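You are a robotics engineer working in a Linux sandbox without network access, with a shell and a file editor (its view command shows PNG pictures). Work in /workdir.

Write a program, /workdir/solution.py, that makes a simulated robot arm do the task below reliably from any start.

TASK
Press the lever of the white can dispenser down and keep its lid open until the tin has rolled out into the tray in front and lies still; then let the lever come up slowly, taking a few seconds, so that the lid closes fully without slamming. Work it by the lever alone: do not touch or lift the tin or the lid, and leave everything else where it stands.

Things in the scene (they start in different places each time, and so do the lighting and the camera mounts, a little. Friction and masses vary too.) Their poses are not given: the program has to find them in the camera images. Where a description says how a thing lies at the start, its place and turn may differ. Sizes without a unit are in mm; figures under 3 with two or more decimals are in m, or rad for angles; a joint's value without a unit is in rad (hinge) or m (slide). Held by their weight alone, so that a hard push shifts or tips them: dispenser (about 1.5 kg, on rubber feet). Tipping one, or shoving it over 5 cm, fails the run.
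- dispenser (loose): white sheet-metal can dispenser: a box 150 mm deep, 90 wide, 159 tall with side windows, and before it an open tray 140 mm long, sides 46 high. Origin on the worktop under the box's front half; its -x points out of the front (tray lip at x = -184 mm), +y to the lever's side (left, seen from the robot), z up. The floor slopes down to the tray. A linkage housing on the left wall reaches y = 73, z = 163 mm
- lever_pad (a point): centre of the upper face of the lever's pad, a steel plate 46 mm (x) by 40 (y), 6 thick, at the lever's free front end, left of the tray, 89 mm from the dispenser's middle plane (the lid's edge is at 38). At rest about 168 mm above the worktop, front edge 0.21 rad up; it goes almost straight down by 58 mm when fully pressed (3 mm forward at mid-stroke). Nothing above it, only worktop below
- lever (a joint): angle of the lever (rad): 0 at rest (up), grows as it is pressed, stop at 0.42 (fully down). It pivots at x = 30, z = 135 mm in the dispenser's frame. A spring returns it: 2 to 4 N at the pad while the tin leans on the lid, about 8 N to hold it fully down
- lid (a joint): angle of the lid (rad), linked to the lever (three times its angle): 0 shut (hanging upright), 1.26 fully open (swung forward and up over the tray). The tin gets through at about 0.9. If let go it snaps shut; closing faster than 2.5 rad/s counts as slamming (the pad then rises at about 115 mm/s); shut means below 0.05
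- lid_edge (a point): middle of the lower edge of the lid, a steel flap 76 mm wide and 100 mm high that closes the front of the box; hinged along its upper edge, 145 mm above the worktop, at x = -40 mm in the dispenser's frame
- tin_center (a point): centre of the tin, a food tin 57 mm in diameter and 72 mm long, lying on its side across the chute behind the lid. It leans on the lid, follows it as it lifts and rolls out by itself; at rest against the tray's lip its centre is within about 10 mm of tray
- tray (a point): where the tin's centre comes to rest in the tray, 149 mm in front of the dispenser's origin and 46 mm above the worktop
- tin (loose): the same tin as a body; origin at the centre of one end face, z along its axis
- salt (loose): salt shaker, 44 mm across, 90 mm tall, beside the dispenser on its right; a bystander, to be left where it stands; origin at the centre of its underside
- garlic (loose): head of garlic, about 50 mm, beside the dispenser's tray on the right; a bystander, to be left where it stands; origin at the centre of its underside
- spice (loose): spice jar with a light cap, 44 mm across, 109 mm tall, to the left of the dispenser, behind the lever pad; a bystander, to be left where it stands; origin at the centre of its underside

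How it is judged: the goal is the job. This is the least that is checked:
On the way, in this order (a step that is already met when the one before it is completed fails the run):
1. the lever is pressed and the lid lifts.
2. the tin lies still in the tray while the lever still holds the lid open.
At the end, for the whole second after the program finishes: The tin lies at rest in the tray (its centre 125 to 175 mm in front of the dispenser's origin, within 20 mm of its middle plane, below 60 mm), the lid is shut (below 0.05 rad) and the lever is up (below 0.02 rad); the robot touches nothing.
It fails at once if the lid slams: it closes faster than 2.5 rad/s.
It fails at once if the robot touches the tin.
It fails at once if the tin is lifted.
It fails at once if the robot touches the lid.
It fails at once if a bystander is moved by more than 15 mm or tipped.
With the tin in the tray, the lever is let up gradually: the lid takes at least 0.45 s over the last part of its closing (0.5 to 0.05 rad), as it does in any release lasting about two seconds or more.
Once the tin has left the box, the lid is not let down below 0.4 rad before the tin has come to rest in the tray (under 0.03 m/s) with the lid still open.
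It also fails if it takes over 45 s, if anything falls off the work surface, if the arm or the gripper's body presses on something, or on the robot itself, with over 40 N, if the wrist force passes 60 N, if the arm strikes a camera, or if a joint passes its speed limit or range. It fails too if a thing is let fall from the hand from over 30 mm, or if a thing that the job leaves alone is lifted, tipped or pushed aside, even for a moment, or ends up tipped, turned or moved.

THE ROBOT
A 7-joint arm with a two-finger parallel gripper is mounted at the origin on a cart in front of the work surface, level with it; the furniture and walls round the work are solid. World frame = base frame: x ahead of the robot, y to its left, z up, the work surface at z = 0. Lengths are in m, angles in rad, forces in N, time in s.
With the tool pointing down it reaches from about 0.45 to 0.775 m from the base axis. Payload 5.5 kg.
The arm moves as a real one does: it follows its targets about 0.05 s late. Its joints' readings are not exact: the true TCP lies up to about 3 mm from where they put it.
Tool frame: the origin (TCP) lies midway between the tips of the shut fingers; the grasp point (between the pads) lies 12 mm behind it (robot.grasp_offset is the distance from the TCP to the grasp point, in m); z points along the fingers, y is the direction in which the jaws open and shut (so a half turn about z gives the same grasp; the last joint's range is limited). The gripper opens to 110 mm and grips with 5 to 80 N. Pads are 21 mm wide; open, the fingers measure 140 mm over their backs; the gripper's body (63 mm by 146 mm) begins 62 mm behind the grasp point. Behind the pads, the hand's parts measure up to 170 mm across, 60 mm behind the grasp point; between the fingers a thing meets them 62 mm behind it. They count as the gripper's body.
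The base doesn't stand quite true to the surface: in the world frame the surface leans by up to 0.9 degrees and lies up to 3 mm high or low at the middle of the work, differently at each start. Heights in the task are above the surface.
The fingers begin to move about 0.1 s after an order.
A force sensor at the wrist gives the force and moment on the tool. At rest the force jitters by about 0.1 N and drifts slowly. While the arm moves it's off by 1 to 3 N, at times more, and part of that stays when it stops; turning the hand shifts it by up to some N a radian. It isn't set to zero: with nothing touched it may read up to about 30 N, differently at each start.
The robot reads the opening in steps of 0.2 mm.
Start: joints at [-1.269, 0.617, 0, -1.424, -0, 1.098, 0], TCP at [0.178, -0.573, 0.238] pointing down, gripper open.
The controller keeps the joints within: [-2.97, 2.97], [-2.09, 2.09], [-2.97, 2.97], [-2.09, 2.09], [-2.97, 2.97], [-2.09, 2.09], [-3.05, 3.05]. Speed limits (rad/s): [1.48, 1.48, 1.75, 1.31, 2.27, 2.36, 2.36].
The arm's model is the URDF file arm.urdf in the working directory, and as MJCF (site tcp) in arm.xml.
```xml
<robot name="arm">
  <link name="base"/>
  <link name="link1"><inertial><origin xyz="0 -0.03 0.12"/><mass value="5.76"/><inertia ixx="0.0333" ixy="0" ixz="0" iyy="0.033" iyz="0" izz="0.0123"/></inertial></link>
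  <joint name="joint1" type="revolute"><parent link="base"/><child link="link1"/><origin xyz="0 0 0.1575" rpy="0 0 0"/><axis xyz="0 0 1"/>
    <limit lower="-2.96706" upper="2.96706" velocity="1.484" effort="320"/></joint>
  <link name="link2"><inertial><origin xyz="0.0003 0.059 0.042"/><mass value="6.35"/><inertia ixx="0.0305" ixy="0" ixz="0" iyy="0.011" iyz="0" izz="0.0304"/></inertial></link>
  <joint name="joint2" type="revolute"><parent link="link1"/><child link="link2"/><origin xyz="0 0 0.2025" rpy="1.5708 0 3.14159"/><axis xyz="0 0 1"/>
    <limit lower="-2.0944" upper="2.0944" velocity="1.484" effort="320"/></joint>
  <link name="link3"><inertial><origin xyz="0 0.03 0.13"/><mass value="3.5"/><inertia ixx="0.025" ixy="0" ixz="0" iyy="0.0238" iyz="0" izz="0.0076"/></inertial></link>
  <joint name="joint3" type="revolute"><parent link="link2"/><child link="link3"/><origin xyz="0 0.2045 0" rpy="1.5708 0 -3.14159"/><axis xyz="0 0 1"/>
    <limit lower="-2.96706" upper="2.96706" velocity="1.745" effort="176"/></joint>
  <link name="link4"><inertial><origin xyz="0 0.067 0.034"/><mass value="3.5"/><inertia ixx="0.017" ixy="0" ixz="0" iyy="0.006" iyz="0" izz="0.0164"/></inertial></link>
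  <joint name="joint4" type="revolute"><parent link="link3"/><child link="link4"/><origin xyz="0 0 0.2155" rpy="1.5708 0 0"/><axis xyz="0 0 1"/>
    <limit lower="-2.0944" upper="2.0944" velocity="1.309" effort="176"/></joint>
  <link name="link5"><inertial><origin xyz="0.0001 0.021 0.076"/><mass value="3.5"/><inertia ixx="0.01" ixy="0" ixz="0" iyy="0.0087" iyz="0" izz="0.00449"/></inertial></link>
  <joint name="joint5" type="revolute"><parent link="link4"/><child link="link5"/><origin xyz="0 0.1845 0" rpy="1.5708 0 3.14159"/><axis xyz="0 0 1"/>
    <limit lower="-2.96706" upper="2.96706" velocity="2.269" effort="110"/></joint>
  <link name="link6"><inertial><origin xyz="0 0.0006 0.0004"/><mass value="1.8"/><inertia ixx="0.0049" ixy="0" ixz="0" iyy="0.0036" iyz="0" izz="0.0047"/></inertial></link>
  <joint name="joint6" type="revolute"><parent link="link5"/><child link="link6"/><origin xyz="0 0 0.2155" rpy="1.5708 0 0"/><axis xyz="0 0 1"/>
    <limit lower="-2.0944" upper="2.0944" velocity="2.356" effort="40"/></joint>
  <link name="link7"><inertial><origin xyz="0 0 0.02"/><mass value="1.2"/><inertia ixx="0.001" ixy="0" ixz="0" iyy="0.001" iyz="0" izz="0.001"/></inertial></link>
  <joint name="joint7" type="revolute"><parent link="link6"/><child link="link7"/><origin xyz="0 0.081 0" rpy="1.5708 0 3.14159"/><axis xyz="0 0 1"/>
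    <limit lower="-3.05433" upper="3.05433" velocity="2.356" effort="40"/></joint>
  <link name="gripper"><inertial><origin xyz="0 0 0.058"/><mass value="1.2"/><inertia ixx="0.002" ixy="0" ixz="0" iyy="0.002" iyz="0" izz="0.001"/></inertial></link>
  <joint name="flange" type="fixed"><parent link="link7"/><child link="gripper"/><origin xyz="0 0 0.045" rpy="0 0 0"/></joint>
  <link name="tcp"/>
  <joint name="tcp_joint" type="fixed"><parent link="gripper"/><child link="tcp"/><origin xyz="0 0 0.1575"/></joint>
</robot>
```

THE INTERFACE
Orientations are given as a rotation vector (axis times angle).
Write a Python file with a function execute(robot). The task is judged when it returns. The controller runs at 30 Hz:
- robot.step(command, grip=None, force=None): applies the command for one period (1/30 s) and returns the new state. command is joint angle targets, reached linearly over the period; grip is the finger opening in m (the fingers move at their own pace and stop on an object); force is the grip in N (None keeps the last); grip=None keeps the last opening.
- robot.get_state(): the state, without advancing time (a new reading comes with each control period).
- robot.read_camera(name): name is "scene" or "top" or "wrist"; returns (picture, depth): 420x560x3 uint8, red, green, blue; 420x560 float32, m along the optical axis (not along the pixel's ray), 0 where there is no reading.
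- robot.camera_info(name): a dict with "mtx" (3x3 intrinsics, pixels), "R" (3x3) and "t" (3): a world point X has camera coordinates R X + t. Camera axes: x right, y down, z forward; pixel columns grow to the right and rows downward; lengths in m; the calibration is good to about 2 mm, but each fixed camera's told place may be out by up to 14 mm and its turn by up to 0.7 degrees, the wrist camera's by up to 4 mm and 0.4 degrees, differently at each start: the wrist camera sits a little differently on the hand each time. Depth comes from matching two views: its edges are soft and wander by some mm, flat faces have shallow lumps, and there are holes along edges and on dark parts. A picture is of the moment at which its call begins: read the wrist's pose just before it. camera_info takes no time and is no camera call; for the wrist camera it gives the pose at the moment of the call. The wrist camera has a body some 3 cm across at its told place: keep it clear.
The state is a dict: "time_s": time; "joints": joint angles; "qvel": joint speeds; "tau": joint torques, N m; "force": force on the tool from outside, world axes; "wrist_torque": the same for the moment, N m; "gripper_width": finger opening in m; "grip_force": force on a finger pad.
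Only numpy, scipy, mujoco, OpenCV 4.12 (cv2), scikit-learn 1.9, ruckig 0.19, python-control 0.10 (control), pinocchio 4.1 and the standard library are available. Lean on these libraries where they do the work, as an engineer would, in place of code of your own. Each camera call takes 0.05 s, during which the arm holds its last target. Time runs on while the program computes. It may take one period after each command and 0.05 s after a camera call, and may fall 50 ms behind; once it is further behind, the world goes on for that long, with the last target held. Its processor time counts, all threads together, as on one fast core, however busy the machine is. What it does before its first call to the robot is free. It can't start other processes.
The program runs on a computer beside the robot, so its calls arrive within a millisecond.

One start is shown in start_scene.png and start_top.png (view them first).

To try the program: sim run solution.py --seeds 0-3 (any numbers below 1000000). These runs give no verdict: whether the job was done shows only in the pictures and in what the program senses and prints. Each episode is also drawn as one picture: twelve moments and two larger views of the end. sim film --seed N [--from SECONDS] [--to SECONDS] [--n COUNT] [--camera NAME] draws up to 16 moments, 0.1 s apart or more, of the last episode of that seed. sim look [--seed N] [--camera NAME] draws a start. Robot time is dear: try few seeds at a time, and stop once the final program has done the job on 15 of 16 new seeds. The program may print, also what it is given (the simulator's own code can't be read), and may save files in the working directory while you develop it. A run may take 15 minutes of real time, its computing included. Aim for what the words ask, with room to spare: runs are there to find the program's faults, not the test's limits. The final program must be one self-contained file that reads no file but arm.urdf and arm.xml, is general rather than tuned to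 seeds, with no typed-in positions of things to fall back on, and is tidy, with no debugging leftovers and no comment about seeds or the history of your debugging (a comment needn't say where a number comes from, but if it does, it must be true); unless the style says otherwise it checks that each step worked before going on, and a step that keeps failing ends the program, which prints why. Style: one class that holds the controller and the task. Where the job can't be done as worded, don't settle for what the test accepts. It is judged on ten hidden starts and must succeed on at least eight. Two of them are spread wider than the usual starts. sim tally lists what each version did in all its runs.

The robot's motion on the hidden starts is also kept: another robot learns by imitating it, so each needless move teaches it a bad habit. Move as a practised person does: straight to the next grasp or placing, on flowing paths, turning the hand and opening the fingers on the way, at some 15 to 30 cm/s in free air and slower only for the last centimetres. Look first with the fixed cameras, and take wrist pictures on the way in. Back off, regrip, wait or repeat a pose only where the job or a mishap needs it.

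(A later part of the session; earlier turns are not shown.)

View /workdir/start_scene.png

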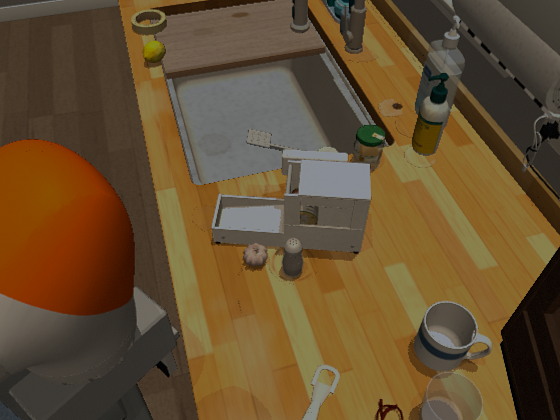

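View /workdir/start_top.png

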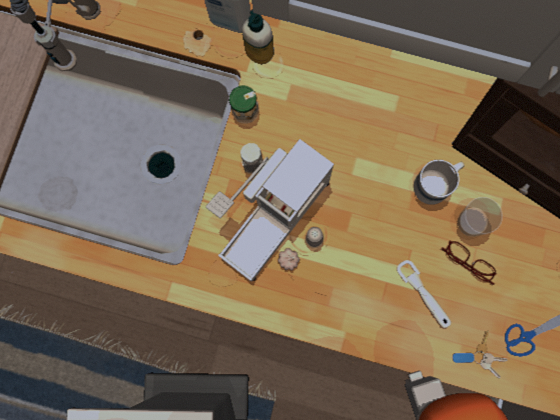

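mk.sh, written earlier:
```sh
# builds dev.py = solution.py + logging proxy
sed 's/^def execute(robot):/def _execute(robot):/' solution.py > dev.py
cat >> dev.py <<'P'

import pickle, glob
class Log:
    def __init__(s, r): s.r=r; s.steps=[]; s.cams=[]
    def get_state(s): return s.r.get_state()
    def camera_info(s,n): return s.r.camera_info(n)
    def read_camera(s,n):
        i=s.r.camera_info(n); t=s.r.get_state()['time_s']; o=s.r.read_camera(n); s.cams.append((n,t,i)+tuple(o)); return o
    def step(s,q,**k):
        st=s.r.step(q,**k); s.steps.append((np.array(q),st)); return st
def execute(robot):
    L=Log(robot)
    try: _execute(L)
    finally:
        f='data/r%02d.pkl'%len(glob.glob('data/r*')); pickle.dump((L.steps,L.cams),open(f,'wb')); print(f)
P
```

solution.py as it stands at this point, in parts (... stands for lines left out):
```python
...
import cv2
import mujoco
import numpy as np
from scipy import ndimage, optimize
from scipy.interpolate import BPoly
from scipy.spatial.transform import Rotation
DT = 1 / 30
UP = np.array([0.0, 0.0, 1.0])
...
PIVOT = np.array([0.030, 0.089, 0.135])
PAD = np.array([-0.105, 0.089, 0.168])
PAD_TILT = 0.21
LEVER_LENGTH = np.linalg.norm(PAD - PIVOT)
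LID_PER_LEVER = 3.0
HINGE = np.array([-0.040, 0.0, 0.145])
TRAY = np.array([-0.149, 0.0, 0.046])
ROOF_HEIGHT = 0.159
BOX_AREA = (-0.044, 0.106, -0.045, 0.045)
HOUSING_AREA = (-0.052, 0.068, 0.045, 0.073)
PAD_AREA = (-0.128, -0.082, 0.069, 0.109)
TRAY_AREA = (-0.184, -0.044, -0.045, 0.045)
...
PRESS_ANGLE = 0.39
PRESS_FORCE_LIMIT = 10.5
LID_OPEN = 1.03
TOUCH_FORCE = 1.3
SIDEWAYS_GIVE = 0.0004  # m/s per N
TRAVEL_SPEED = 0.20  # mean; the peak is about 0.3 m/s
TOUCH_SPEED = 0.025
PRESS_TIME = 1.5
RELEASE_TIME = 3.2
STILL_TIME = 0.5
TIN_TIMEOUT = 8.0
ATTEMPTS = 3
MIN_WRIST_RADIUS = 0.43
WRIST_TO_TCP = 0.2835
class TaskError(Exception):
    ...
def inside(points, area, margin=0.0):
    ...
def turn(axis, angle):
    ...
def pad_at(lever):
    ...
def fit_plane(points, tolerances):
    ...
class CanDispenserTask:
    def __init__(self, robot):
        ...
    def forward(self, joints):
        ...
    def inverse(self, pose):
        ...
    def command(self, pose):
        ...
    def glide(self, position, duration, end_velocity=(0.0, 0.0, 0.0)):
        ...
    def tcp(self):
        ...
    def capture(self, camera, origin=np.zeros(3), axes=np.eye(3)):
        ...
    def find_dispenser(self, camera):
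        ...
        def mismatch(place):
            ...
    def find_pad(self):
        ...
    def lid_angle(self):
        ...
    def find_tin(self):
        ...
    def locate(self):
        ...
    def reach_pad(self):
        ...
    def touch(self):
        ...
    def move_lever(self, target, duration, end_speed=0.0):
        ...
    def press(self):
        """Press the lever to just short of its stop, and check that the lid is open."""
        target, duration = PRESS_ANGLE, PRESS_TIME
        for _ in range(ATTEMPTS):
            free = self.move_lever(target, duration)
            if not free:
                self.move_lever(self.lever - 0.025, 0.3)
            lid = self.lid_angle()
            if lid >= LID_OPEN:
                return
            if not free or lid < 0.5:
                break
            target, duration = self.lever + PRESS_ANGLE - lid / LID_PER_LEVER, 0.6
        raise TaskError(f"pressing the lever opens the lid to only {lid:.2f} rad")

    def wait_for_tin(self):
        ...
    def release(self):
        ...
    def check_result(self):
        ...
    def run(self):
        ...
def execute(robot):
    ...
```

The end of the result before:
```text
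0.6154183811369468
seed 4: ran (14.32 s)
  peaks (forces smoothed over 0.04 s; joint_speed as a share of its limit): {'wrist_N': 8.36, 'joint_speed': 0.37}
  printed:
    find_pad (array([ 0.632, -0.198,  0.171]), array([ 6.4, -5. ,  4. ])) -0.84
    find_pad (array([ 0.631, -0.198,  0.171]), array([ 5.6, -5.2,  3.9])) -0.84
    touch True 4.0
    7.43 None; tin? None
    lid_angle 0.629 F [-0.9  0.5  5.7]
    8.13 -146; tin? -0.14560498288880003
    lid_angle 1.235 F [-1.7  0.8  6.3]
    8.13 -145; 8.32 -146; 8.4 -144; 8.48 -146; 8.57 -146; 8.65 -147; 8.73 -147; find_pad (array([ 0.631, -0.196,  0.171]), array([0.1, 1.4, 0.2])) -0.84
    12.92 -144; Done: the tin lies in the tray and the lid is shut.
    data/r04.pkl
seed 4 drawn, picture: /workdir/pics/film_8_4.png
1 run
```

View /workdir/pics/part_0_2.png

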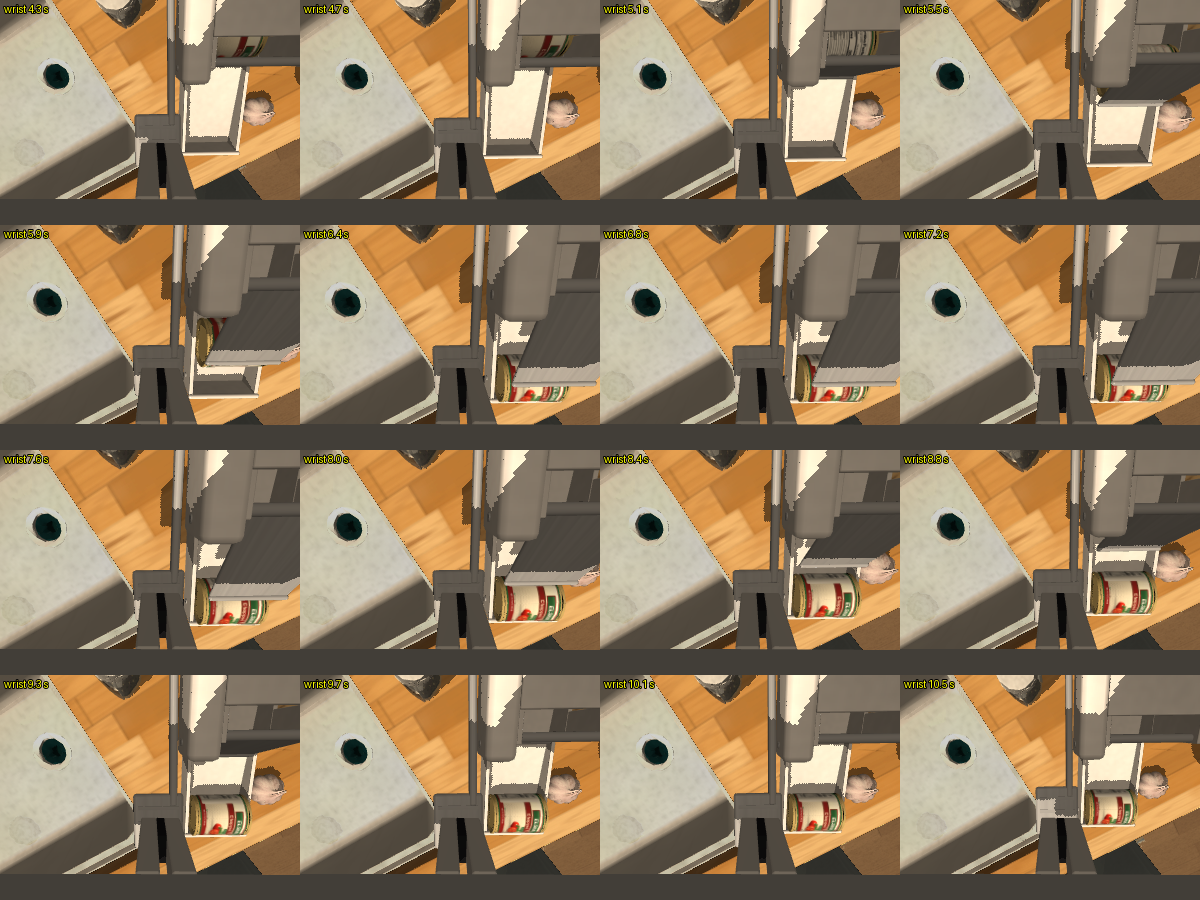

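```bash
cd /workdir; sed -i 's|self.lever + PRESS_ANGLE - lid / LID_PER_LEVER, 0.6|self.lever + (LID_OPEN + 0.08 - lid) / LID_PER_LEVER, 0.6|' solution.py; cat solution.py; sim run solution.py --seeds 100-107
```

```text
"""Dispense a tin: press the dispenser's lever, wait for the tin, let the lever up slowly.

The top camera finds the dispenser, the wrist camera finds the lever's pad on the way in,
the shut fingertips work the pad along its arc, and the scene camera watches the tray.
"""
import cv2
import mujoco
import numpy as np
from scipy import ndimage, optimize
from scipy.interpolate import BPoly
from scipy.spatial.transform import Rotation

DT = 1 / 30
UP = np.array([0.0, 0.0, 1.0])

# The dispenser, in its own frame (m, rad). Areas are (x_min, x_max, y_min, y_max).
PIVOT = np.array([0.030, 0.089, 0.135])
PAD = np.array([-0.105, 0.089, 0.168])
PAD_TILT = 0.21
LEVER_LENGTH = np.linalg.norm(PAD - PIVOT)
LID_PER_LEVER = 3.0
HINGE = np.array([-0.040, 0.0, 0.145])
TRAY = np.array([-0.149, 0.0, 0.046])
ROOF_HEIGHT = 0.159
BOX_AREA = (-0.044, 0.106, -0.045, 0.045)
HOUSING_AREA = (-0.052, 0.068, 0.045, 0.073)
PAD_AREA = (-0.128, -0.082, 0.069, 0.109)
TRAY_AREA = (-0.184, -0.044, -0.045, 0.045)

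# The pad lies outside the feet, so pushing on the lever's stop (0.42) could tip the dispenser.
PRESS_ANGLE = 0.39
PRESS_FORCE_LIMIT = 10.5
LID_OPEN = 1.03
TOUCH_FORCE = 1.3
SIDEWAYS_GIVE = 0.0004  # m/s per N

TRAVEL_SPEED = 0.20  # mean; the peak is about 0.3 m/s
TOUCH_SPEED = 0.025
PRESS_TIME = 1.5
RELEASE_TIME = 3.2
STILL_TIME = 0.5
TIN_TIMEOUT = 8.0
ATTEMPTS = 3

MIN_WRIST_RADIUS = 0.43
WRIST_TO_TCP = 0.2835


class TaskError(Exception):
    """A step did not work and the task cannot go on."""


def inside(points, area, margin=0.0):
    x, y = points[..., 0], points[..., 1]
    return ((x > area[0] - margin) & (x < area[1] + margin)
            & (y > area[2] - margin) & (y < area[3] + margin))


def turn(axis, angle):
    return Rotation.from_euler(axis, angle).as_matrix()


def pad_at(lever):
    """Centre of the pad in the dispenser's frame at a lever angle."""
    return PIVOT + turn("y", -lever) @ (PAD - PIVOT)


def fit_plane(points, tolerances):
    """Coefficients of z = a x + b y + c, dropping outliers at each tolerance in turn."""
    design = np.c_[points[:, :2], np.ones(len(points))]
    plane = np.array([0.0, 0.0, np.median(points[:, 2])])
    for tolerance in tolerances:
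        near = np.abs(design @ plane - points[:, 2]) < tolerance
        plane = np.linalg.lstsq(design[near], points[near, 2], rcond=None)[0]
    return plane


class CanDispenserTask:
    def __init__(self, robot):
        self.robot = robot
        self.model = mujoco.MjModel.from_xml_path("arm.xml")
        self.data = mujoco.MjData(self.model)
        self.state = robot.get_state()
        self.joints = np.array(self.state["joints"])
        position, rotation = self.forward(self.joints)
        # The commanded pose is (x, y, z, heading); the heading points to the wrist camera's side.
        self.pose = np.r_[position, np.arctan2(-rotation[1, 0], -rotation[0, 0])]
        self.velocity = np.zeros(4)
        self.axes = None  # the dispenser's axes in the world
        self.heading = None  # the hand's heading in line with the dispenser
        self.scene_view = None  # the dispenser's origin and axes as the scene camera sees them
        self.pad = None  # centre of the resting pad
        self.contact = None  # the TCP when it just touches the resting pad
        self.force_zero = None
        self.lever = 0.0

    # ---- Arm ----

    def forward(self, joints):
        self.data.qpos[:] = joints
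        mujoco.mj_kinematics(self.model, self.data)
        site = self.data.site("tcp")
        return site.xpos.copy(), site.xmat.reshape(3, 3).copy()

    def inverse(self, pose):
        """Joints for a pose, fingers down; near the base the hand leans to spare the elbow."""
        position = pose[:3]
        radius = np.hypot(*position[:2])
        lean = np.arcsin(max(0.0, MIN_WRIST_RADIUS - radius) / WRIST_TO_TCP)
        rotation = (Rotation.from_rotvec(lean * np.cross(UP, position) / radius).as_matrix()
                    @ turn("z", pose[3]) @ turn("y", np.pi))
        joints = self.joints.copy()
        free = [0, 1, 3, 4, 5, 6]
        limits = self.model.jnt_range[:, 1] - 0.01
        jacobian = np.zeros((6, 7))
        for _ in range(20):
            at, facing = self.forward(joints)
            error = np.r_[position - at, Rotation.from_matrix(rotation @ facing.T).as_rotvec()]
            if np.abs(error).max() < 1e-5 and np.all(np.abs(joints) < limits):
                return joints
            mujoco.mj_comPos(self.model, self.data)
            mujoco.mj_jacSite(self.model, self.data, jacobian[:3], jacobian[3:], 0)
            joints[free] += np.linalg.solve(jacobian[:, free], error)
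        raise TaskError(f"the arm cannot reach {position.round(3)}")

    def command(self, pose):
        """Send the shut hand to a pose for one period."""
        self.joints = self.inverse(pose)
        self.velocity = (pose - self.pose) / DT
        self.pose = pose
        self.state = self.robot.step(self.joints, grip=0.0, force=20.0)

    def glide(self, position, duration, end_velocity=(0.0, 0.0, 0.0)):
        """Move along a quintic that starts at the present velocity."""
        steps = int(np.ceil(duration / DT))
        path = BPoly.from_derivatives([0, steps * DT], [
            [self.pose, self.velocity, np.zeros(4)],
            [np.r_[position, self.heading], np.r_[end_velocity, 0.0], np.zeros(4)]])
        for pose in path(np.arange(1, steps + 1) * DT):
            self.command(pose)

    def tcp(self):
        return self.forward(self.state["joints"])[0]

    # ---- Cameras ----

    def capture(self, camera, origin=np.zeros(3), axes=np.eye(3)):
        """A camera's depth readings as points in the frame with the given origin and axes."""
        info = self.robot.camera_info(camera)
        _, depth = self.robot.read_camera(camera)
        matrix, rotation, shift = (np.asarray(info[key]) for key in ("mtx", "R", "t"))
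        rows, columns = np.nonzero(depth > 0)
        depth = depth[rows, columns]
        points = np.column_stack([(columns - matrix[0, 2]) / matrix[0, 0] * depth,
                                  (rows - matrix[1, 2]) / matrix[1, 1] * depth, depth])
        return (points - (shift + rotation @ origin)) @ (rotation @ axes)

    def find_dispenser(self, camera):
        """The dispenser's origin and axes from its outline in a fixed camera's height map."""
        points = self.capture(camera)
        points = points[(np.hypot(points[:, 0], points[:, 1]) < 1.0) & (points[:, 0] > 0.1)]
        plane = fit_plane(points[np.abs(points[:, 2]) < 0.04][::7], (0.02, 0.008, 0.004))
        heights = points[:, 2] - points[:, :2] @ plane[:2] - plane[2]

        cell = 0.004
        corner = points[:, :2].min(axis=0)
        cells = np.rint((points[:, :2] - corner) / cell).astype(int)
        height_map = np.zeros(cells.max(axis=0) + 1)
        np.maximum.at(height_map, tuple(cells.T), heights)
        height_map = ndimage.grey_closing(height_map, size=2)
        high = np.abs(height_map - ROOF_HEIGHT) < 0.02
        low = (height_map > 0.012) & (height_map < 0.06)
        high_map, low_map = (ndimage.gaussian_filter(m.astype(float), 1.0) for m in (high, low))

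        grid = np.mgrid[-0.21:0.135:0.005, -0.075:0.135:0.005].reshape(2, -1).T
        is_high = inside(grid, BOX_AREA) | inside(grid, HOUSING_AREA) | inside(grid, PAD_AREA)
        is_low = inside(grid, TRAY_AREA)

        def mismatch(place):
            spots = ((grid @ turn("z", place[2])[:2, :2].T + place[:2] - corner) / cell).T
            return (np.sum((ndimage.map_coordinates(high_map, spots, order=1) - is_high) ** 2)
                    + 0.3 * np.sum((ndimage.map_coordinates(low_map, spots, order=1) - is_low) ** 2)
                    ) / is_high.sum()

        roof_middle = grid[inside(grid, BOX_AREA) | inside(grid, HOUSING_AREA)].mean(axis=0)
        labels, _ = ndimage.label(high)
        areas = np.bincount(labels.ravel()) * cell ** 2
        guesses = []
        for label in np.flatnonzero((areas > 0.008) & (areas < 0.03)):
            middle = corner + cell * np.argwhere(labels == label).mean(axis=0)
            guesses += [np.r_[middle - turn("z", yaw)[:2, :2] @ roof_middle, yaw]
                        for yaw in np.arange(-np.pi, np.pi, 0.15)]
        if not guesses:
            raise TaskError(f"the {camera} camera shows nothing like the dispenser's roof")
        guess = min(guesses, key=mismatch)
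        simplex = guess + np.vstack([np.zeros(3), np.diag([0.008, 0.008, 0.08])])
        fit = optimize.minimize(mismatch, guess, method="Nelder-Mead",
                                options={"initial_simplex": simplex, "xatol": 1e-3, "fatol": 1e-3})
        if fit.fun > 0.6:
            raise TaskError(f"nothing in the {camera} camera's view has the dispenser's shape")
        origin = np.r_[fit.x[:2], fit.x[:2] @ plane[:2] + plane[2]]
        return origin, turn("z", fit.x[2])

    def find_pad(self):
        """Centre of the resting pad in a wrist picture, or None if it is not near its last place."""
        points = self.capture("wrist", self.pad, self.axes)
        reach, cell = 0.08, 0.002
        points = points[np.all(np.abs(points) < (reach, reach, 0.035), axis=1)]
        seen = np.zeros((2 * round(reach / cell) + 1,) * 2, np.float32)
        seen[tuple(np.rint((points[:, :2] + reach) / cell).astype(int).T)] = 1
        # The plate with free space round it; the lever's arm is too thin to matter.
        plate = np.pad(np.ones((23, 21), np.float32), 5)
        match = cv2.matchTemplate(seen, plate, cv2.TM_CCOEFF_NORMED)
        if match.max() < 0.6:
            return None
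        best = np.argwhere(match > 0.95 * match.max()).mean(axis=0)
        middle = (best + np.array(plate.shape) // 2) * cell - reach
        face = points[np.all(np.abs(points[:, :2] - middle) < 0.013, axis=1)]
        height = np.median(face[:, 2] + (face[:, 0] - middle[0]) * np.tan(PAD_TILT))
        return self.pad + self.axes @ np.r_[middle, height]

    def lid_angle(self):
        """The angle of the lifted lid in a wrist picture; 0 if no lid stands out over the tray."""
        hinge = self.pad + self.axes @ (HINGE - PAD)
        x, y, z = self.capture("wrist", hinge, self.axes).T
        on_lid = (np.abs(y) < 0.028) & (x < -0.02) & (np.abs(np.hypot(x, z) - 0.065) < 0.02)
        return np.median(np.arctan2(-x[on_lid], -z[on_lid])) if on_lid.sum() > 200 else 0.0

    def find_tin(self):
        """The tin's x in the dispenser's frame if it is at the tray's lip, else None."""
        points = self.capture("scene", *self.scene_view)
        # Above the tray's sides and below the open lid there is only the top of the tin.
        top = points[inside(points, TRAY_AREA, -0.008) & (np.abs(points[:, 2] - 0.073) < 0.015)]
        if len(top) < 200 or abs(top[:, 0].mean() - TRAY[0]) > 0.018:
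            return None
        return top[:, 0].mean()

    # ---- Task ----

    def locate(self):
        """Find the dispenser with both fixed cameras; their mean place is the better one."""
        origin, self.axes = self.find_dispenser("top")
        self.scene_view = scene_origin, scene_axes = self.find_dispenser("scene")
        pads = np.array([origin + self.axes @ PAD, scene_origin + scene_axes @ PAD])
        if np.linalg.norm(pads[0] - pads[1]) > 0.08:
            raise TaskError("the fixed cameras disagree on where the dispenser is")
        self.pad = pads.mean(axis=0)
        self.heading = np.arctan2(self.axes[1, 0], self.axes[0, 0])

    def reach_pad(self):
        """Swing over the pad, correct its place with a wrist picture on the way down, touch it."""
        along = (self.pad - self.pose[:3]) * (1, 1, 0)
        along /= np.linalg.norm(along)
        # From a little in front of the pad the fingers hide none of it.
        viewpoint = self.pad + 0.10 * UP - 0.015 * self.axes[:, 0]
        self.glide(viewpoint - 0.03 * along,
                   0.2 + np.linalg.norm(viewpoint - self.pose[:3]) / TRAVEL_SPEED,
                   0.07 * along - 0.06 * UP)
        for _ in range(ATTEMPTS):
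            pad = self.find_pad()
            if pad is None:
                reason = "the wrist camera does not show the lever's pad"
            else:
                self.pad = pad
                self.glide(pad + 0.018 * UP, 0.85, -TOUCH_SPEED * UP)
                if self.touch():
                    return
                reason = "the fingers do not meet the lever's pad"
            self.glide(viewpoint, 1.0)
        raise TaskError(reason)

    def touch(self):
        """Descend until the pad pushes back, and note where. False if it never does."""
        heights, forces = [], []
        while self.pose[2] > self.pad[2] - 0.012:
            self.command(self.pose - np.r_[TOUCH_SPEED * DT * UP, 0.0])
            heights.append(self.tcp()[2])
            forces.append(np.array(self.state["force"]))
            if len(forces) < 8 or heights[-3] > self.pad[2] + 0.009:
                continue
            zero = np.median(forces[:-3], axis=0)
            if min(force[2] for force in forces[-3:]) - zero[2] > TOUCH_FORCE:
                self.force_zero = zero
                height = heights[-3] + TOUCH_SPEED * DT
                self.lever = (height - self.pose[2]) / LEVER_LENGTH
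                self.contact = self.pose[:3] - self.axes @ (pad_at(self.lever) - PAD)
                return True
        return False

    def move_lever(self, target, duration, end_speed=0.0):
        """Follow the pad's arc, giving way sideways. False if too hard a push stopped the press."""
        pressing = target > self.lever
        steps = int(np.ceil(duration / DT))
        path = BPoly.from_derivatives([0, steps * DT], [
            [self.lever, -self.velocity[2] / LEVER_LENGTH], [target, -end_speed / LEVER_LENGTH]])
        for self.lever in path(np.arange(1, steps + 1) * DT):
            self.command(np.r_[self.contact + self.axes @ (pad_at(self.lever) - PAD), self.heading])
            force = self.state["force"] - self.force_zero
            self.contact[:2] += SIDEWAYS_GIVE * DT * force[:2]
            if pressing and force[2] > PRESS_FORCE_LIMIT:
                self.velocity[:] = 0.0
                return False
        return True

    def press(self):
        """Press the lever to just short of its stop, and check that the lid is open."""
        target, duration = PRESS_ANGLE, PRESS_TIME
        for _ in range(ATTEMPTS):
            free = self.move_lever(target, duration)
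            if not free:
                self.move_lever(self.lever - 0.025, 0.3)
            lid = self.lid_angle()
            if lid >= LID_OPEN:
                return
            if not free or lid < 0.5:
                break
            target, duration = self.lever + (LID_OPEN + 0.08 - lid) / LID_PER_LEVER, 0.6
        raise TaskError(f"pressing the lever opens the lid to only {lid:.2f} rad")

    def wait_for_tin(self):
        """Hold the lever down until the tin has kept its place in the tray for a while."""
        deadline = self.state["time_s"] + TIN_TIMEOUT
        places, since = [], None
        while self.state["time_s"] < deadline:
            place = self.find_tin()
            self.command(self.pose)
            if place is None or (places and abs(place - np.mean(places)) > 0.004):
                places = []
                continue
            if not places:
                since = self.state["time_s"]
            places.append(place)
            if self.state["time_s"] - since >= STILL_TIME:
                return
        raise TaskError("the tin does not come to rest in the tray")

    def release(self):
        """Let the lever up slowly to beyond its rest, then lift the hand clear."""
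        self.move_lever(-0.03, RELEASE_TIME, end_speed=0.015)
        self.glide(self.pose[:3] + 0.08 * UP, 0.9)

    def check_result(self):
        """The lid is linked to the lever, so it is shut when the pad is back at its height."""
        for _ in range(ATTEMPTS):
            pad = self.find_pad()
            if pad is None or abs(pad[2] - self.pad[2]) > 0.003:
                reason = "the lever is not back up, so the lid may not be shut"
            elif self.find_tin() is None:
                reason = "the tin is no longer in the tray"
            else:
                return
        raise TaskError(reason)

    def run(self):
        try:
            self.locate()
            self.reach_pad()
            try:
                self.press()
                self.wait_for_tin()
            finally:
                self.release()
            self.check_result()
        except TaskError as error:
            print(f"Stopped: {error}.")
        else:
            print("Done: the tin lies in the tray and the lid is shut.")


def execute(robot):
    CanDispenserTask(robot).run()
seed 100: ran (12.28 s)
  peaks (forces smoothed over 0.04 s; joint_speed as a share of its limit): {'wrist_N': 7.64, 'joint_speed': 0.36}
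  printed:
    Done: the tin lies in the tray and the lid is shut.
seed 101: ran (12.12 s)
  peaks (forces smoothed over 0.04 s; joint_speed as a share of its limit): {'wrist_N': 7.61, 'joint_speed': 0.37}
  printed:
    Done: the tin lies in the tray and the lid is shut.
seed 102: ran (12.52 s)
  peaks (forces smoothed over 0.04 s; joint_speed as a share of its limit): {'wrist_N': 7.73, 'joint_speed': 0.41}
  printed:
    Done: the tin lies in the tray and the lid is shut.
seed 103: ran (11.52 s)
  peaks (forces smoothed over 0.04 s; joint_speed as a share of its limit): {'wrist_N': 7.6, 'joint_speed': 0.34}
  printed:
    Done: the tin lies in the tray and the lid is shut.
seed 104: ran (12.45 s)
  peaks (forces smoothed over 0.04 s; joint_speed as a share of its limit): {'wrist_N': 8.11, 'joint_speed': 0.39}
  printed:
    Done: the tin lies in the tray and the lid is shut.
seed 105: ran (12.02 s)
  peaks (forces smoothed over 0.04 s; joint_speed as a share of its limit): {'wrist_N': 7.83, 'joint_speed': 0.36}
  printed:
    Done: the tin lies in the tray and the lid is shut.
seed 106: ran (11.92 s)
  peaks (forces smoothed over 0.04 s; joint_speed as a share of its limit): {'wrist_N': 7.85, 'joint_speed': 0.35}
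  printed:
    Done: the tin lies in the tray and the lid is shut.
seed 107: ran (11.45 s)
  peaks (forces smoothed over 0.04 s; joint_speed as a share of its limit): {'wrist_N': 7.93, 'joint_speed': 0.34}
  printed:
    Done: the tin lies in the tray and the lid is shut.
seed 100 drawn, picture: /workdir/pics/film_16_100.png
seed 101 drawn, picture: /workdir/pics/film_16_101.png
seed 102 drawn, picture: /workdir/pics/film_16_102.png
seed 103 drawn, picture: /workdir/pics/film_16_103.png
seed 104 drawn, picture: /workdir/pics/film_16_104.png
seed 105 drawn, picture: /workdir/pics/film_16_105.png
seed 106 drawn, picture: /workdir/pics/film_16_106.png
seed 107 drawn, picture: /workdir/pics/film_16_107.png
8 run
```

```bash
cd /workdir; sim run solution.py --seeds 108-115 | grep -v 'printed\|drawn'; python - <<'E'
import cv2,glob,numpy as np
T=[]
for s in range(100,116):
    im=cv2.imread(glob.glob(f'pics/film_*_{s}.png')[0])
    t=np.hstack([np.vstack([im[50:200,60:240],im[275:425,660:840]]),im[675:1025,230:600][:300]])
    cv2.putText(t,str(s),(185,20),0,.7,(0,255,255),2);T.append(t)
for k in (0,1): cv2.imwrite(f'pics/e{k}.png',np.vstack([np.hstack(T[i:i+2]) for i in range(8*k,8*k+8,2)]))
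E
sim tally
```

View /workdir/pics/e0.png

View /workdir/pics/e1.png

```text
seed 108: ran (12.32 s)
  peaks (forces smoothed over 0.04 s; joint_speed as a share of its limit): {'wrist_N': 7.63, 'joint_speed': 0.39}
    Done: the tin lies in the tray and the lid is shut.
seed 109: ran (11.88 s)
  peaks (forces smoothed over 0.04 s; joint_speed as a share of its limit): {'wrist_N': 7.93, 'joint_speed': 0.35}
    Done: the tin lies in the tray and the lid is shut.
seed 110: ran (12.28 s)
  peaks (forces smoothed over 0.04 s; joint_speed as a share of its limit): {'wrist_N': 7.54, 'joint_speed': 0.38}
    Done: the tin lies in the tray and the lid is shut.
seed 111: ran (12.18 s)
  peaks (forces smoothed over 0.04 s; joint_speed as a share of its limit): {'wrist_N': 7.65, 'joint_speed': 0.38}
    Done: the tin lies in the tray and the lid is shut.
seed 112: ran (12.02 s)
  peaks (forces smoothed over 0.04 s; joint_speed as a share of its limit): {'wrist_N': 7.69, 'joint_speed': 0.36}
    Done: the tin lies in the tray and the lid is shut.
seed 113: ran (12.02 s)
  peaks (forces smoothed over 0.04 s; joint_speed as a share of its limit): {'wrist_N': 8.05, 'joint_speed': 0.37}
    Done: the tin lies in the tray and the lid is shut.
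seed 114: ran (11.5 s, 0.05 s of it while the program computed)
  peaks (forces smoothed over 0.04 s; joint_speed as a share of its limit): {'wrist_N': 7.6, 'joint_speed': 0.34}
    Done: the tin lies in the tray and the lid is shut.
seed 115: ran (11.68 s)
  peaks (forces smoothed over 0.04 s; joint_speed as a share of its limit): {'wrist_N': 8.01, 'joint_speed': 0.37}
    Done: the tin lies in the tray and the lid is shut.
8 run
version 1, probe.py: 3 runs, on seeds 0-2; peak wrist force 0 N, highest fall 0 mm, largest shift of a thing to be left alone 1 mm
version 2, dev.py: 1 runs, on seeds 0; peak wrist force 10 N, highest fall 0 mm, largest shift of a thing to be left alone 0 mm
version 3, dev.py: 3 runs, on seeds 1-3; peak wrist force 8 N, highest fall 0 mm, largest shift of a thing to be left alone 3 mm
version 4, fault.py: 1 runs, on seeds 4; peak wrist force 8 N, highest fall 0 mm, largest shift of a thing to be left alone 3 mm
version 5, solution.py as it stands: 16 runs, on seeds 100-115; peak wrist force 8 N, highest fall 0 mm, largest shift of a thing to be left alone 3 mm
```

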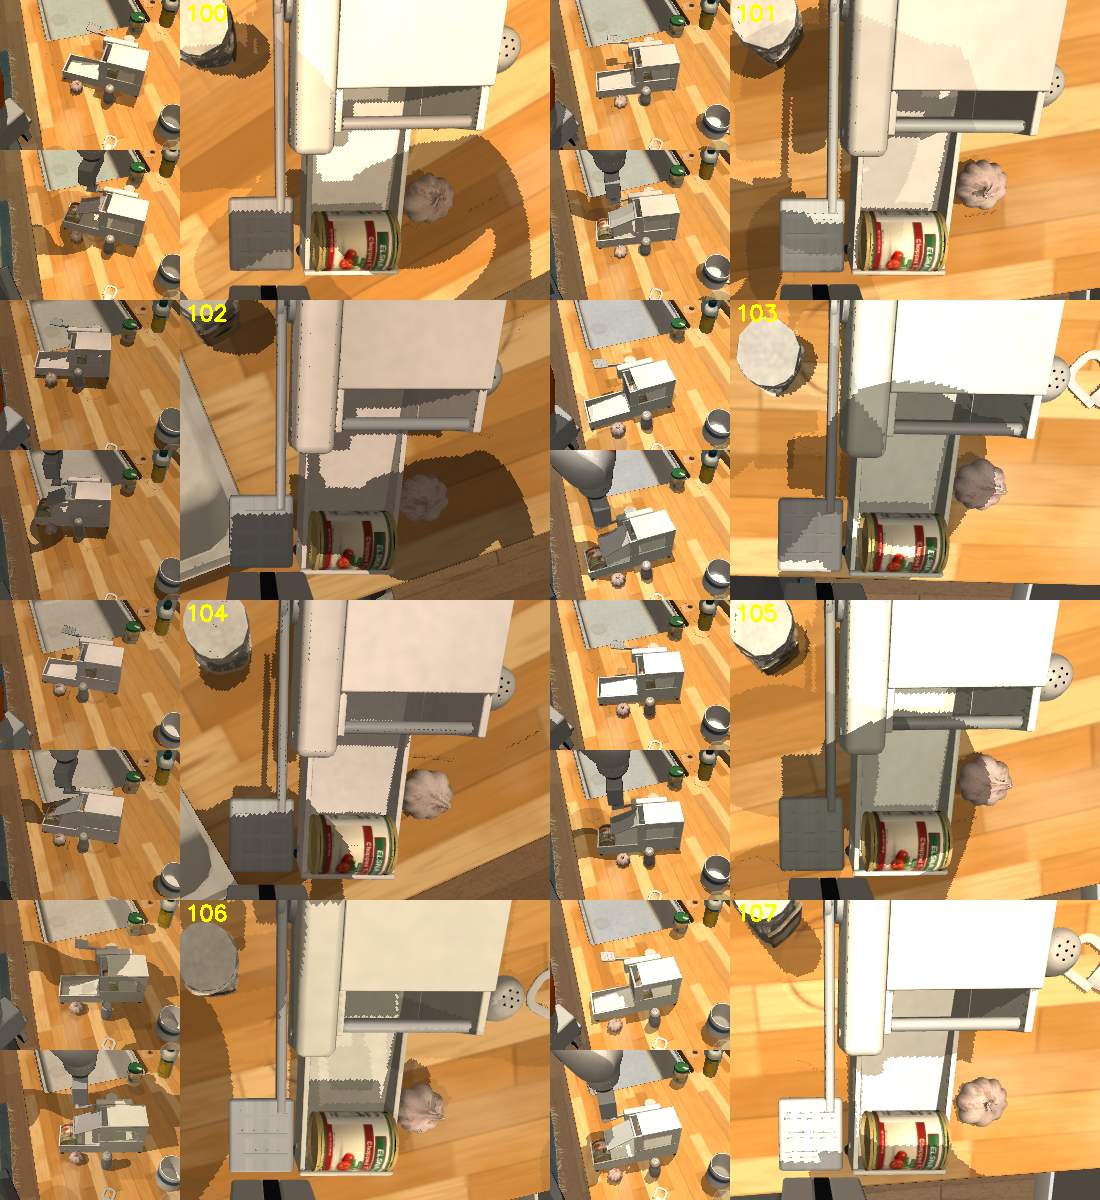

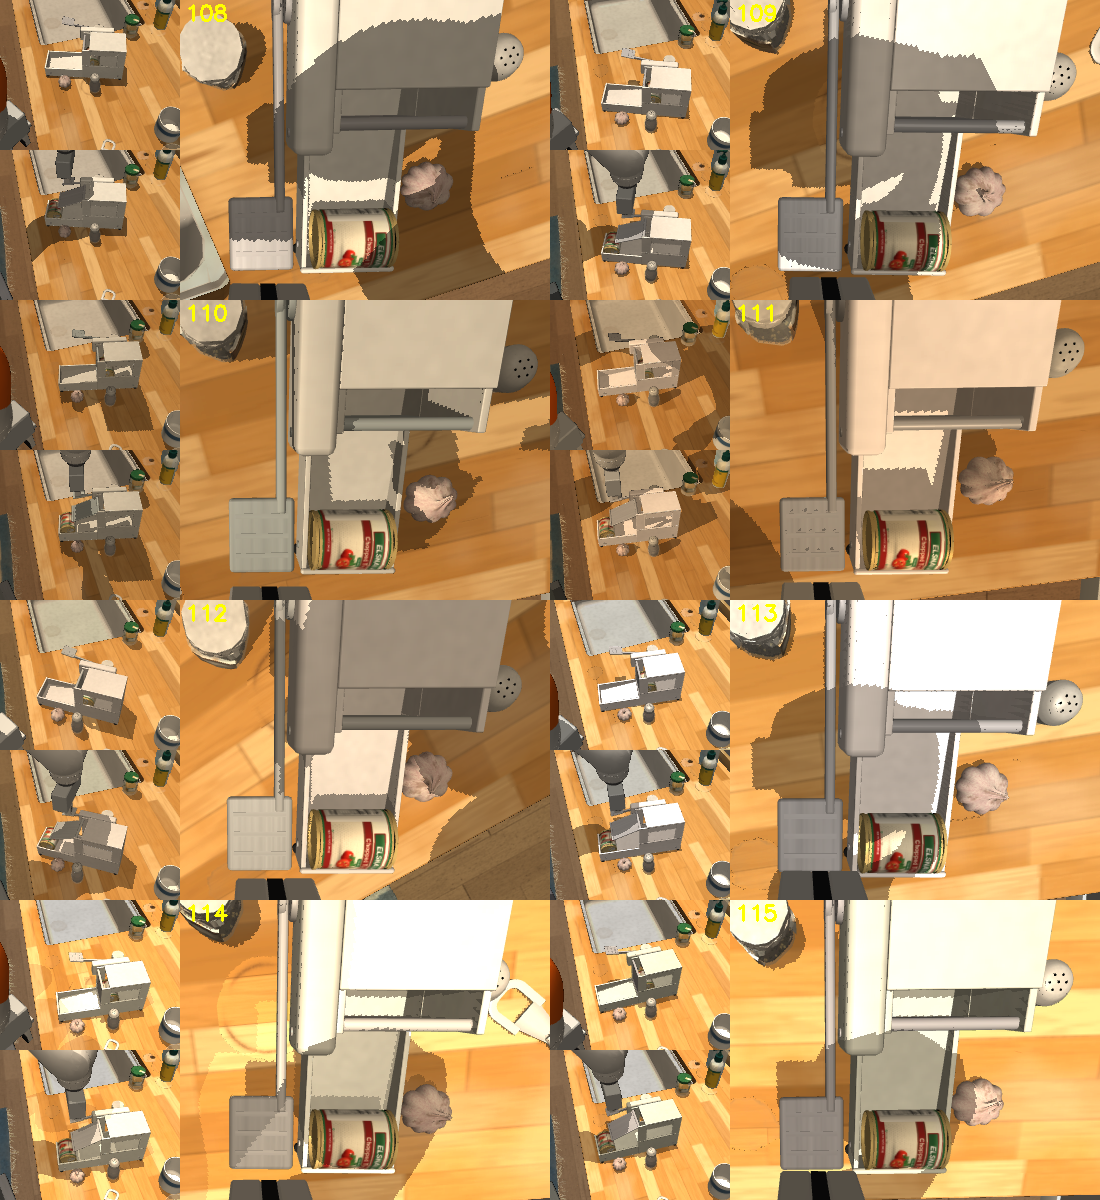

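```bash
cd /workdir; python - <<'E'
import pickle,numpy as np,cv2,glob
rows=[]
for i in (1,2,3,4):
    st,c=pickle.load(open('data/r%02d.pkl'%i,'rb'));s=[x for x in c if x[0]=='scene']
    a,b=[cv2.resize(x[3][130:350,170:400,::-1],None,fx=2,fy=2,interpolation=cv2.INTER_CUBIC) for x in (s[0],s[-1])]
    e=[np.clip(np.hypot(*np.gradient(cv2.GaussianBlur(np.log(x.mean(2)+8),(0,0),1.5)))*3500,0,255) for x in (a,b)]
    rows.append(np.vstack([a,b,np.dstack([e[1],e[1],e[0]]).astype(np.uint8)]))
cv2.imwrite('pics/m.png',np.hstack(rows))
E
```

View /workdir/pics/m.png

```bash
cd /workdir; cp pics/film_*_114.png pics/w.png
```

View /workdir/pics/w.png

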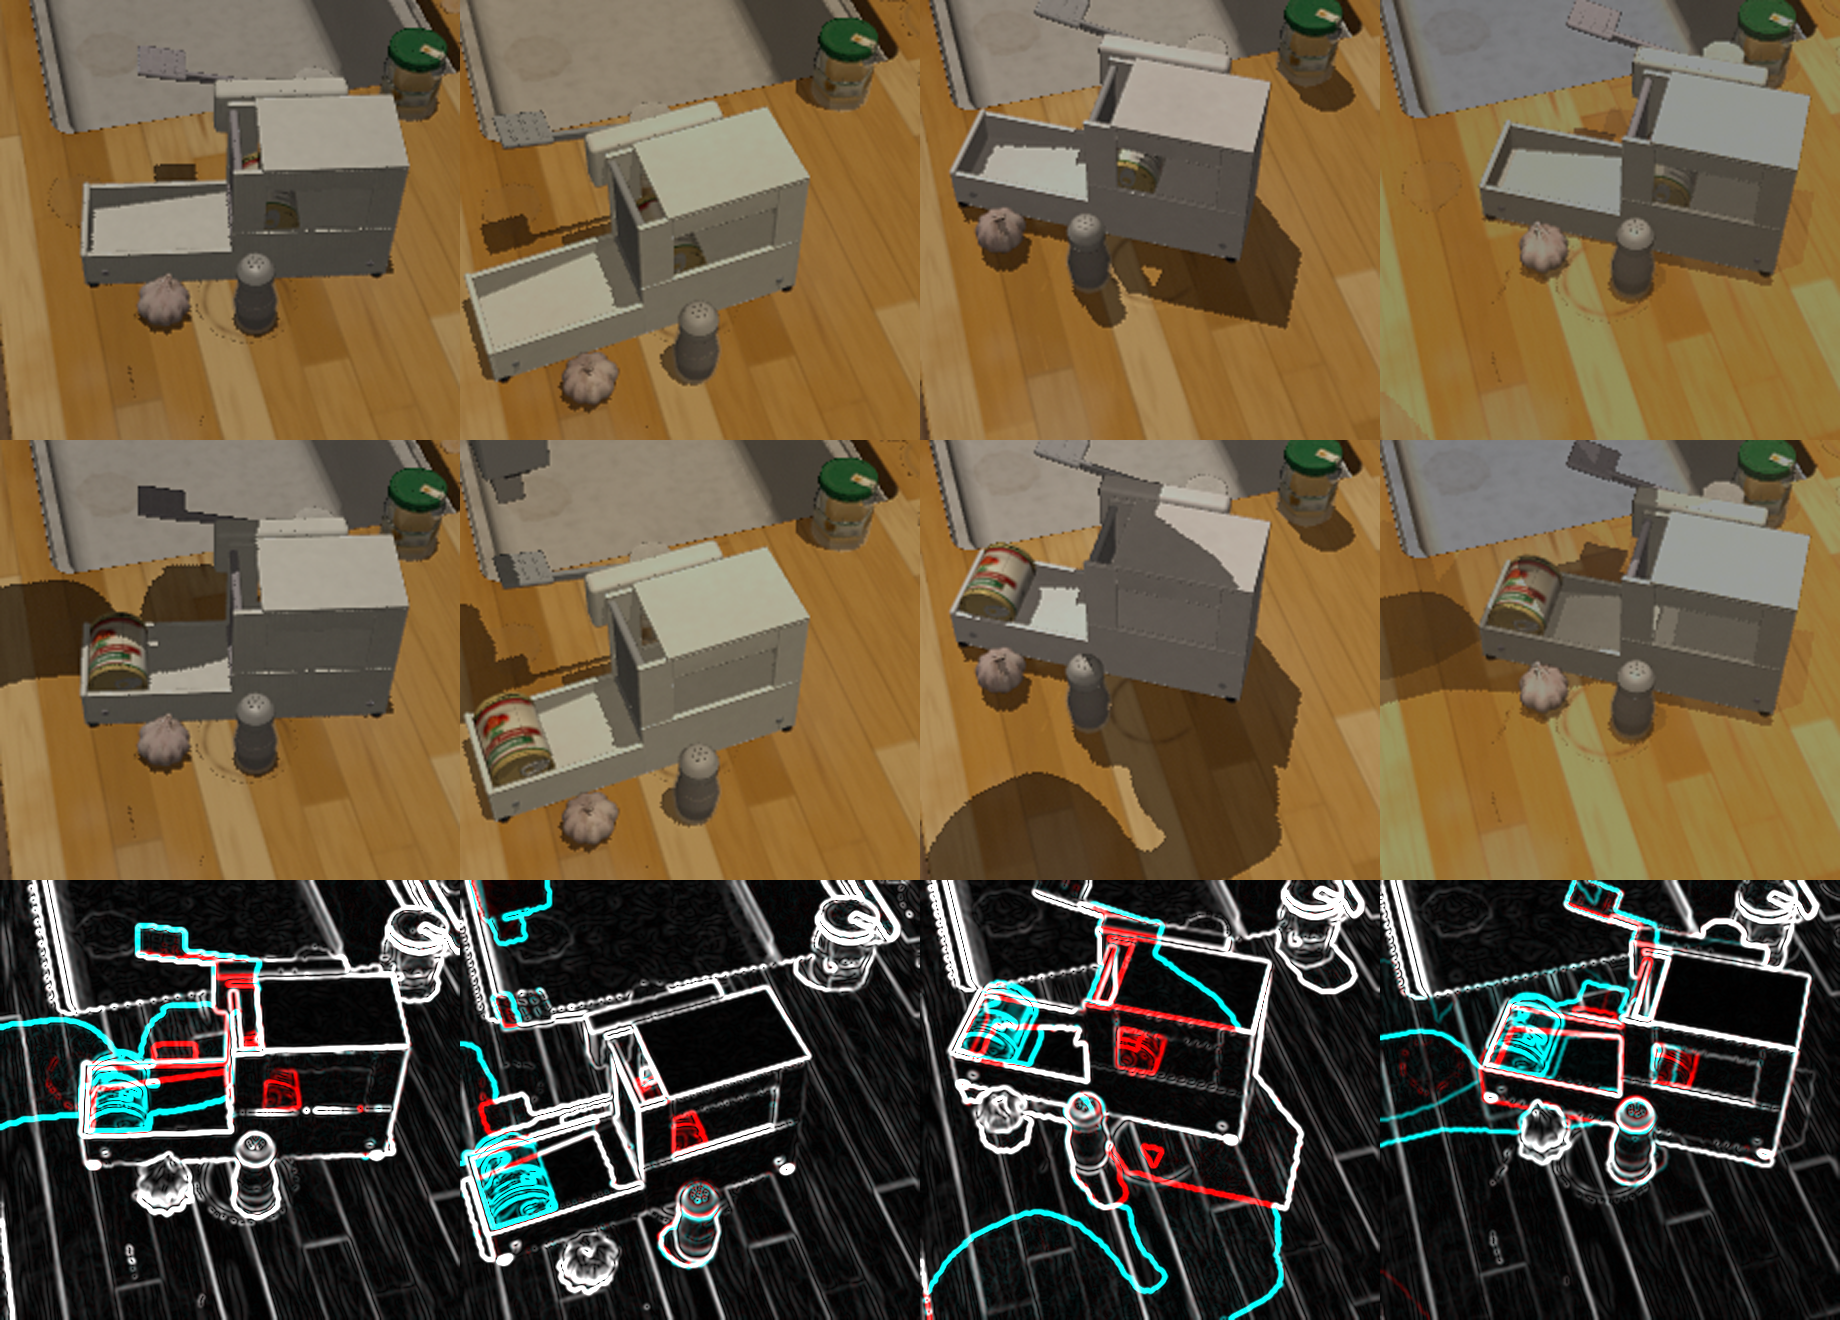

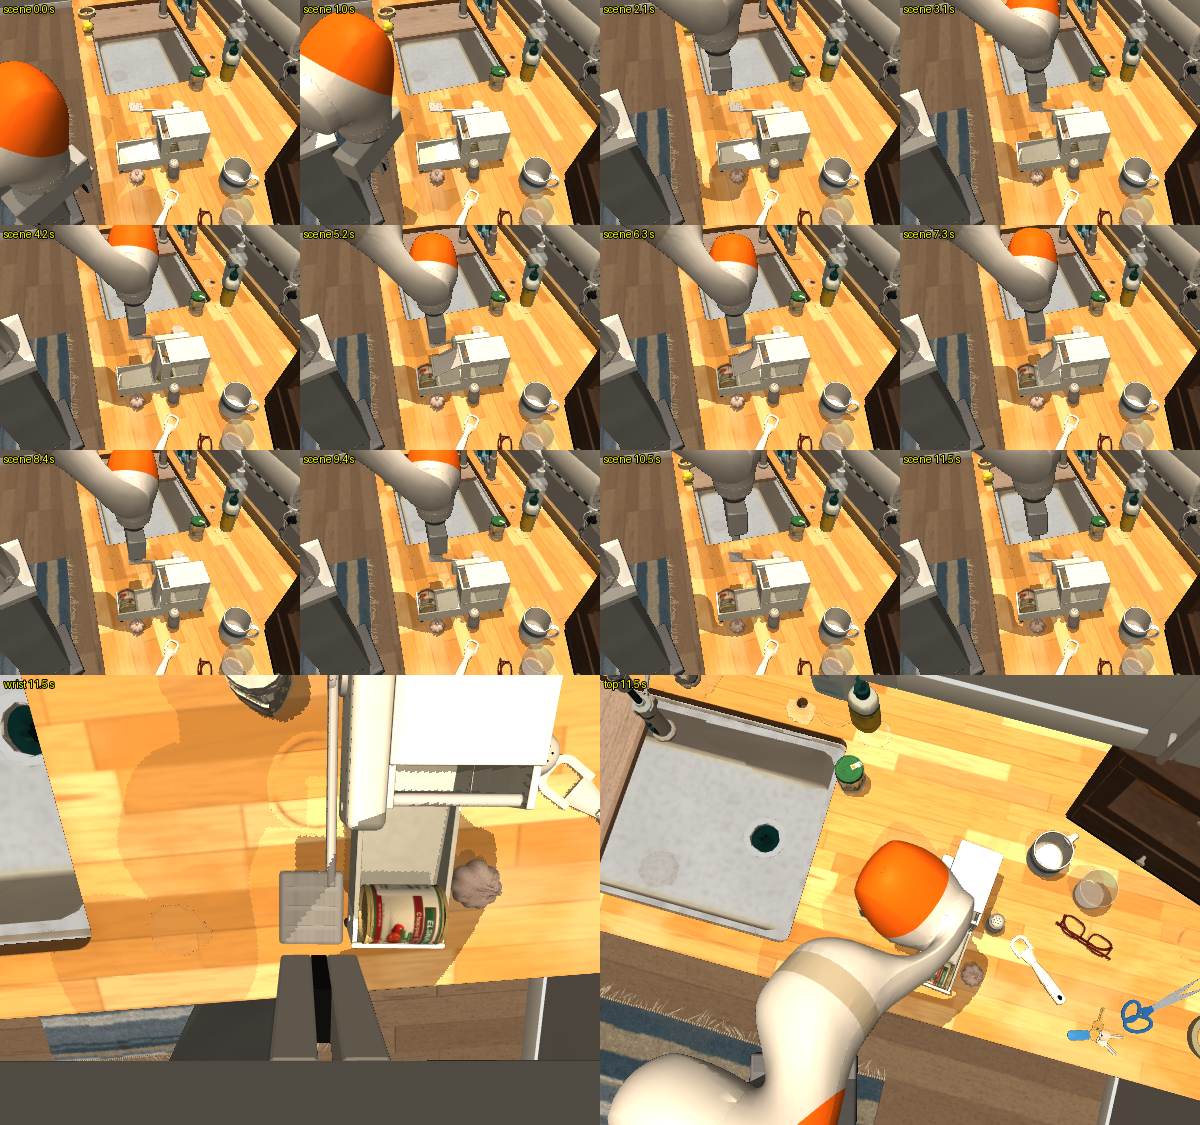

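```bash
cd /workdir; rm -rf dev.py fault.py probe.py off.py ik.py an.py v.py v2.py mk.sh data __pycache__; ls
```

```text
arm.urdf
arm.xml
pics
solution.py
start_scene.png
start_top.png
```

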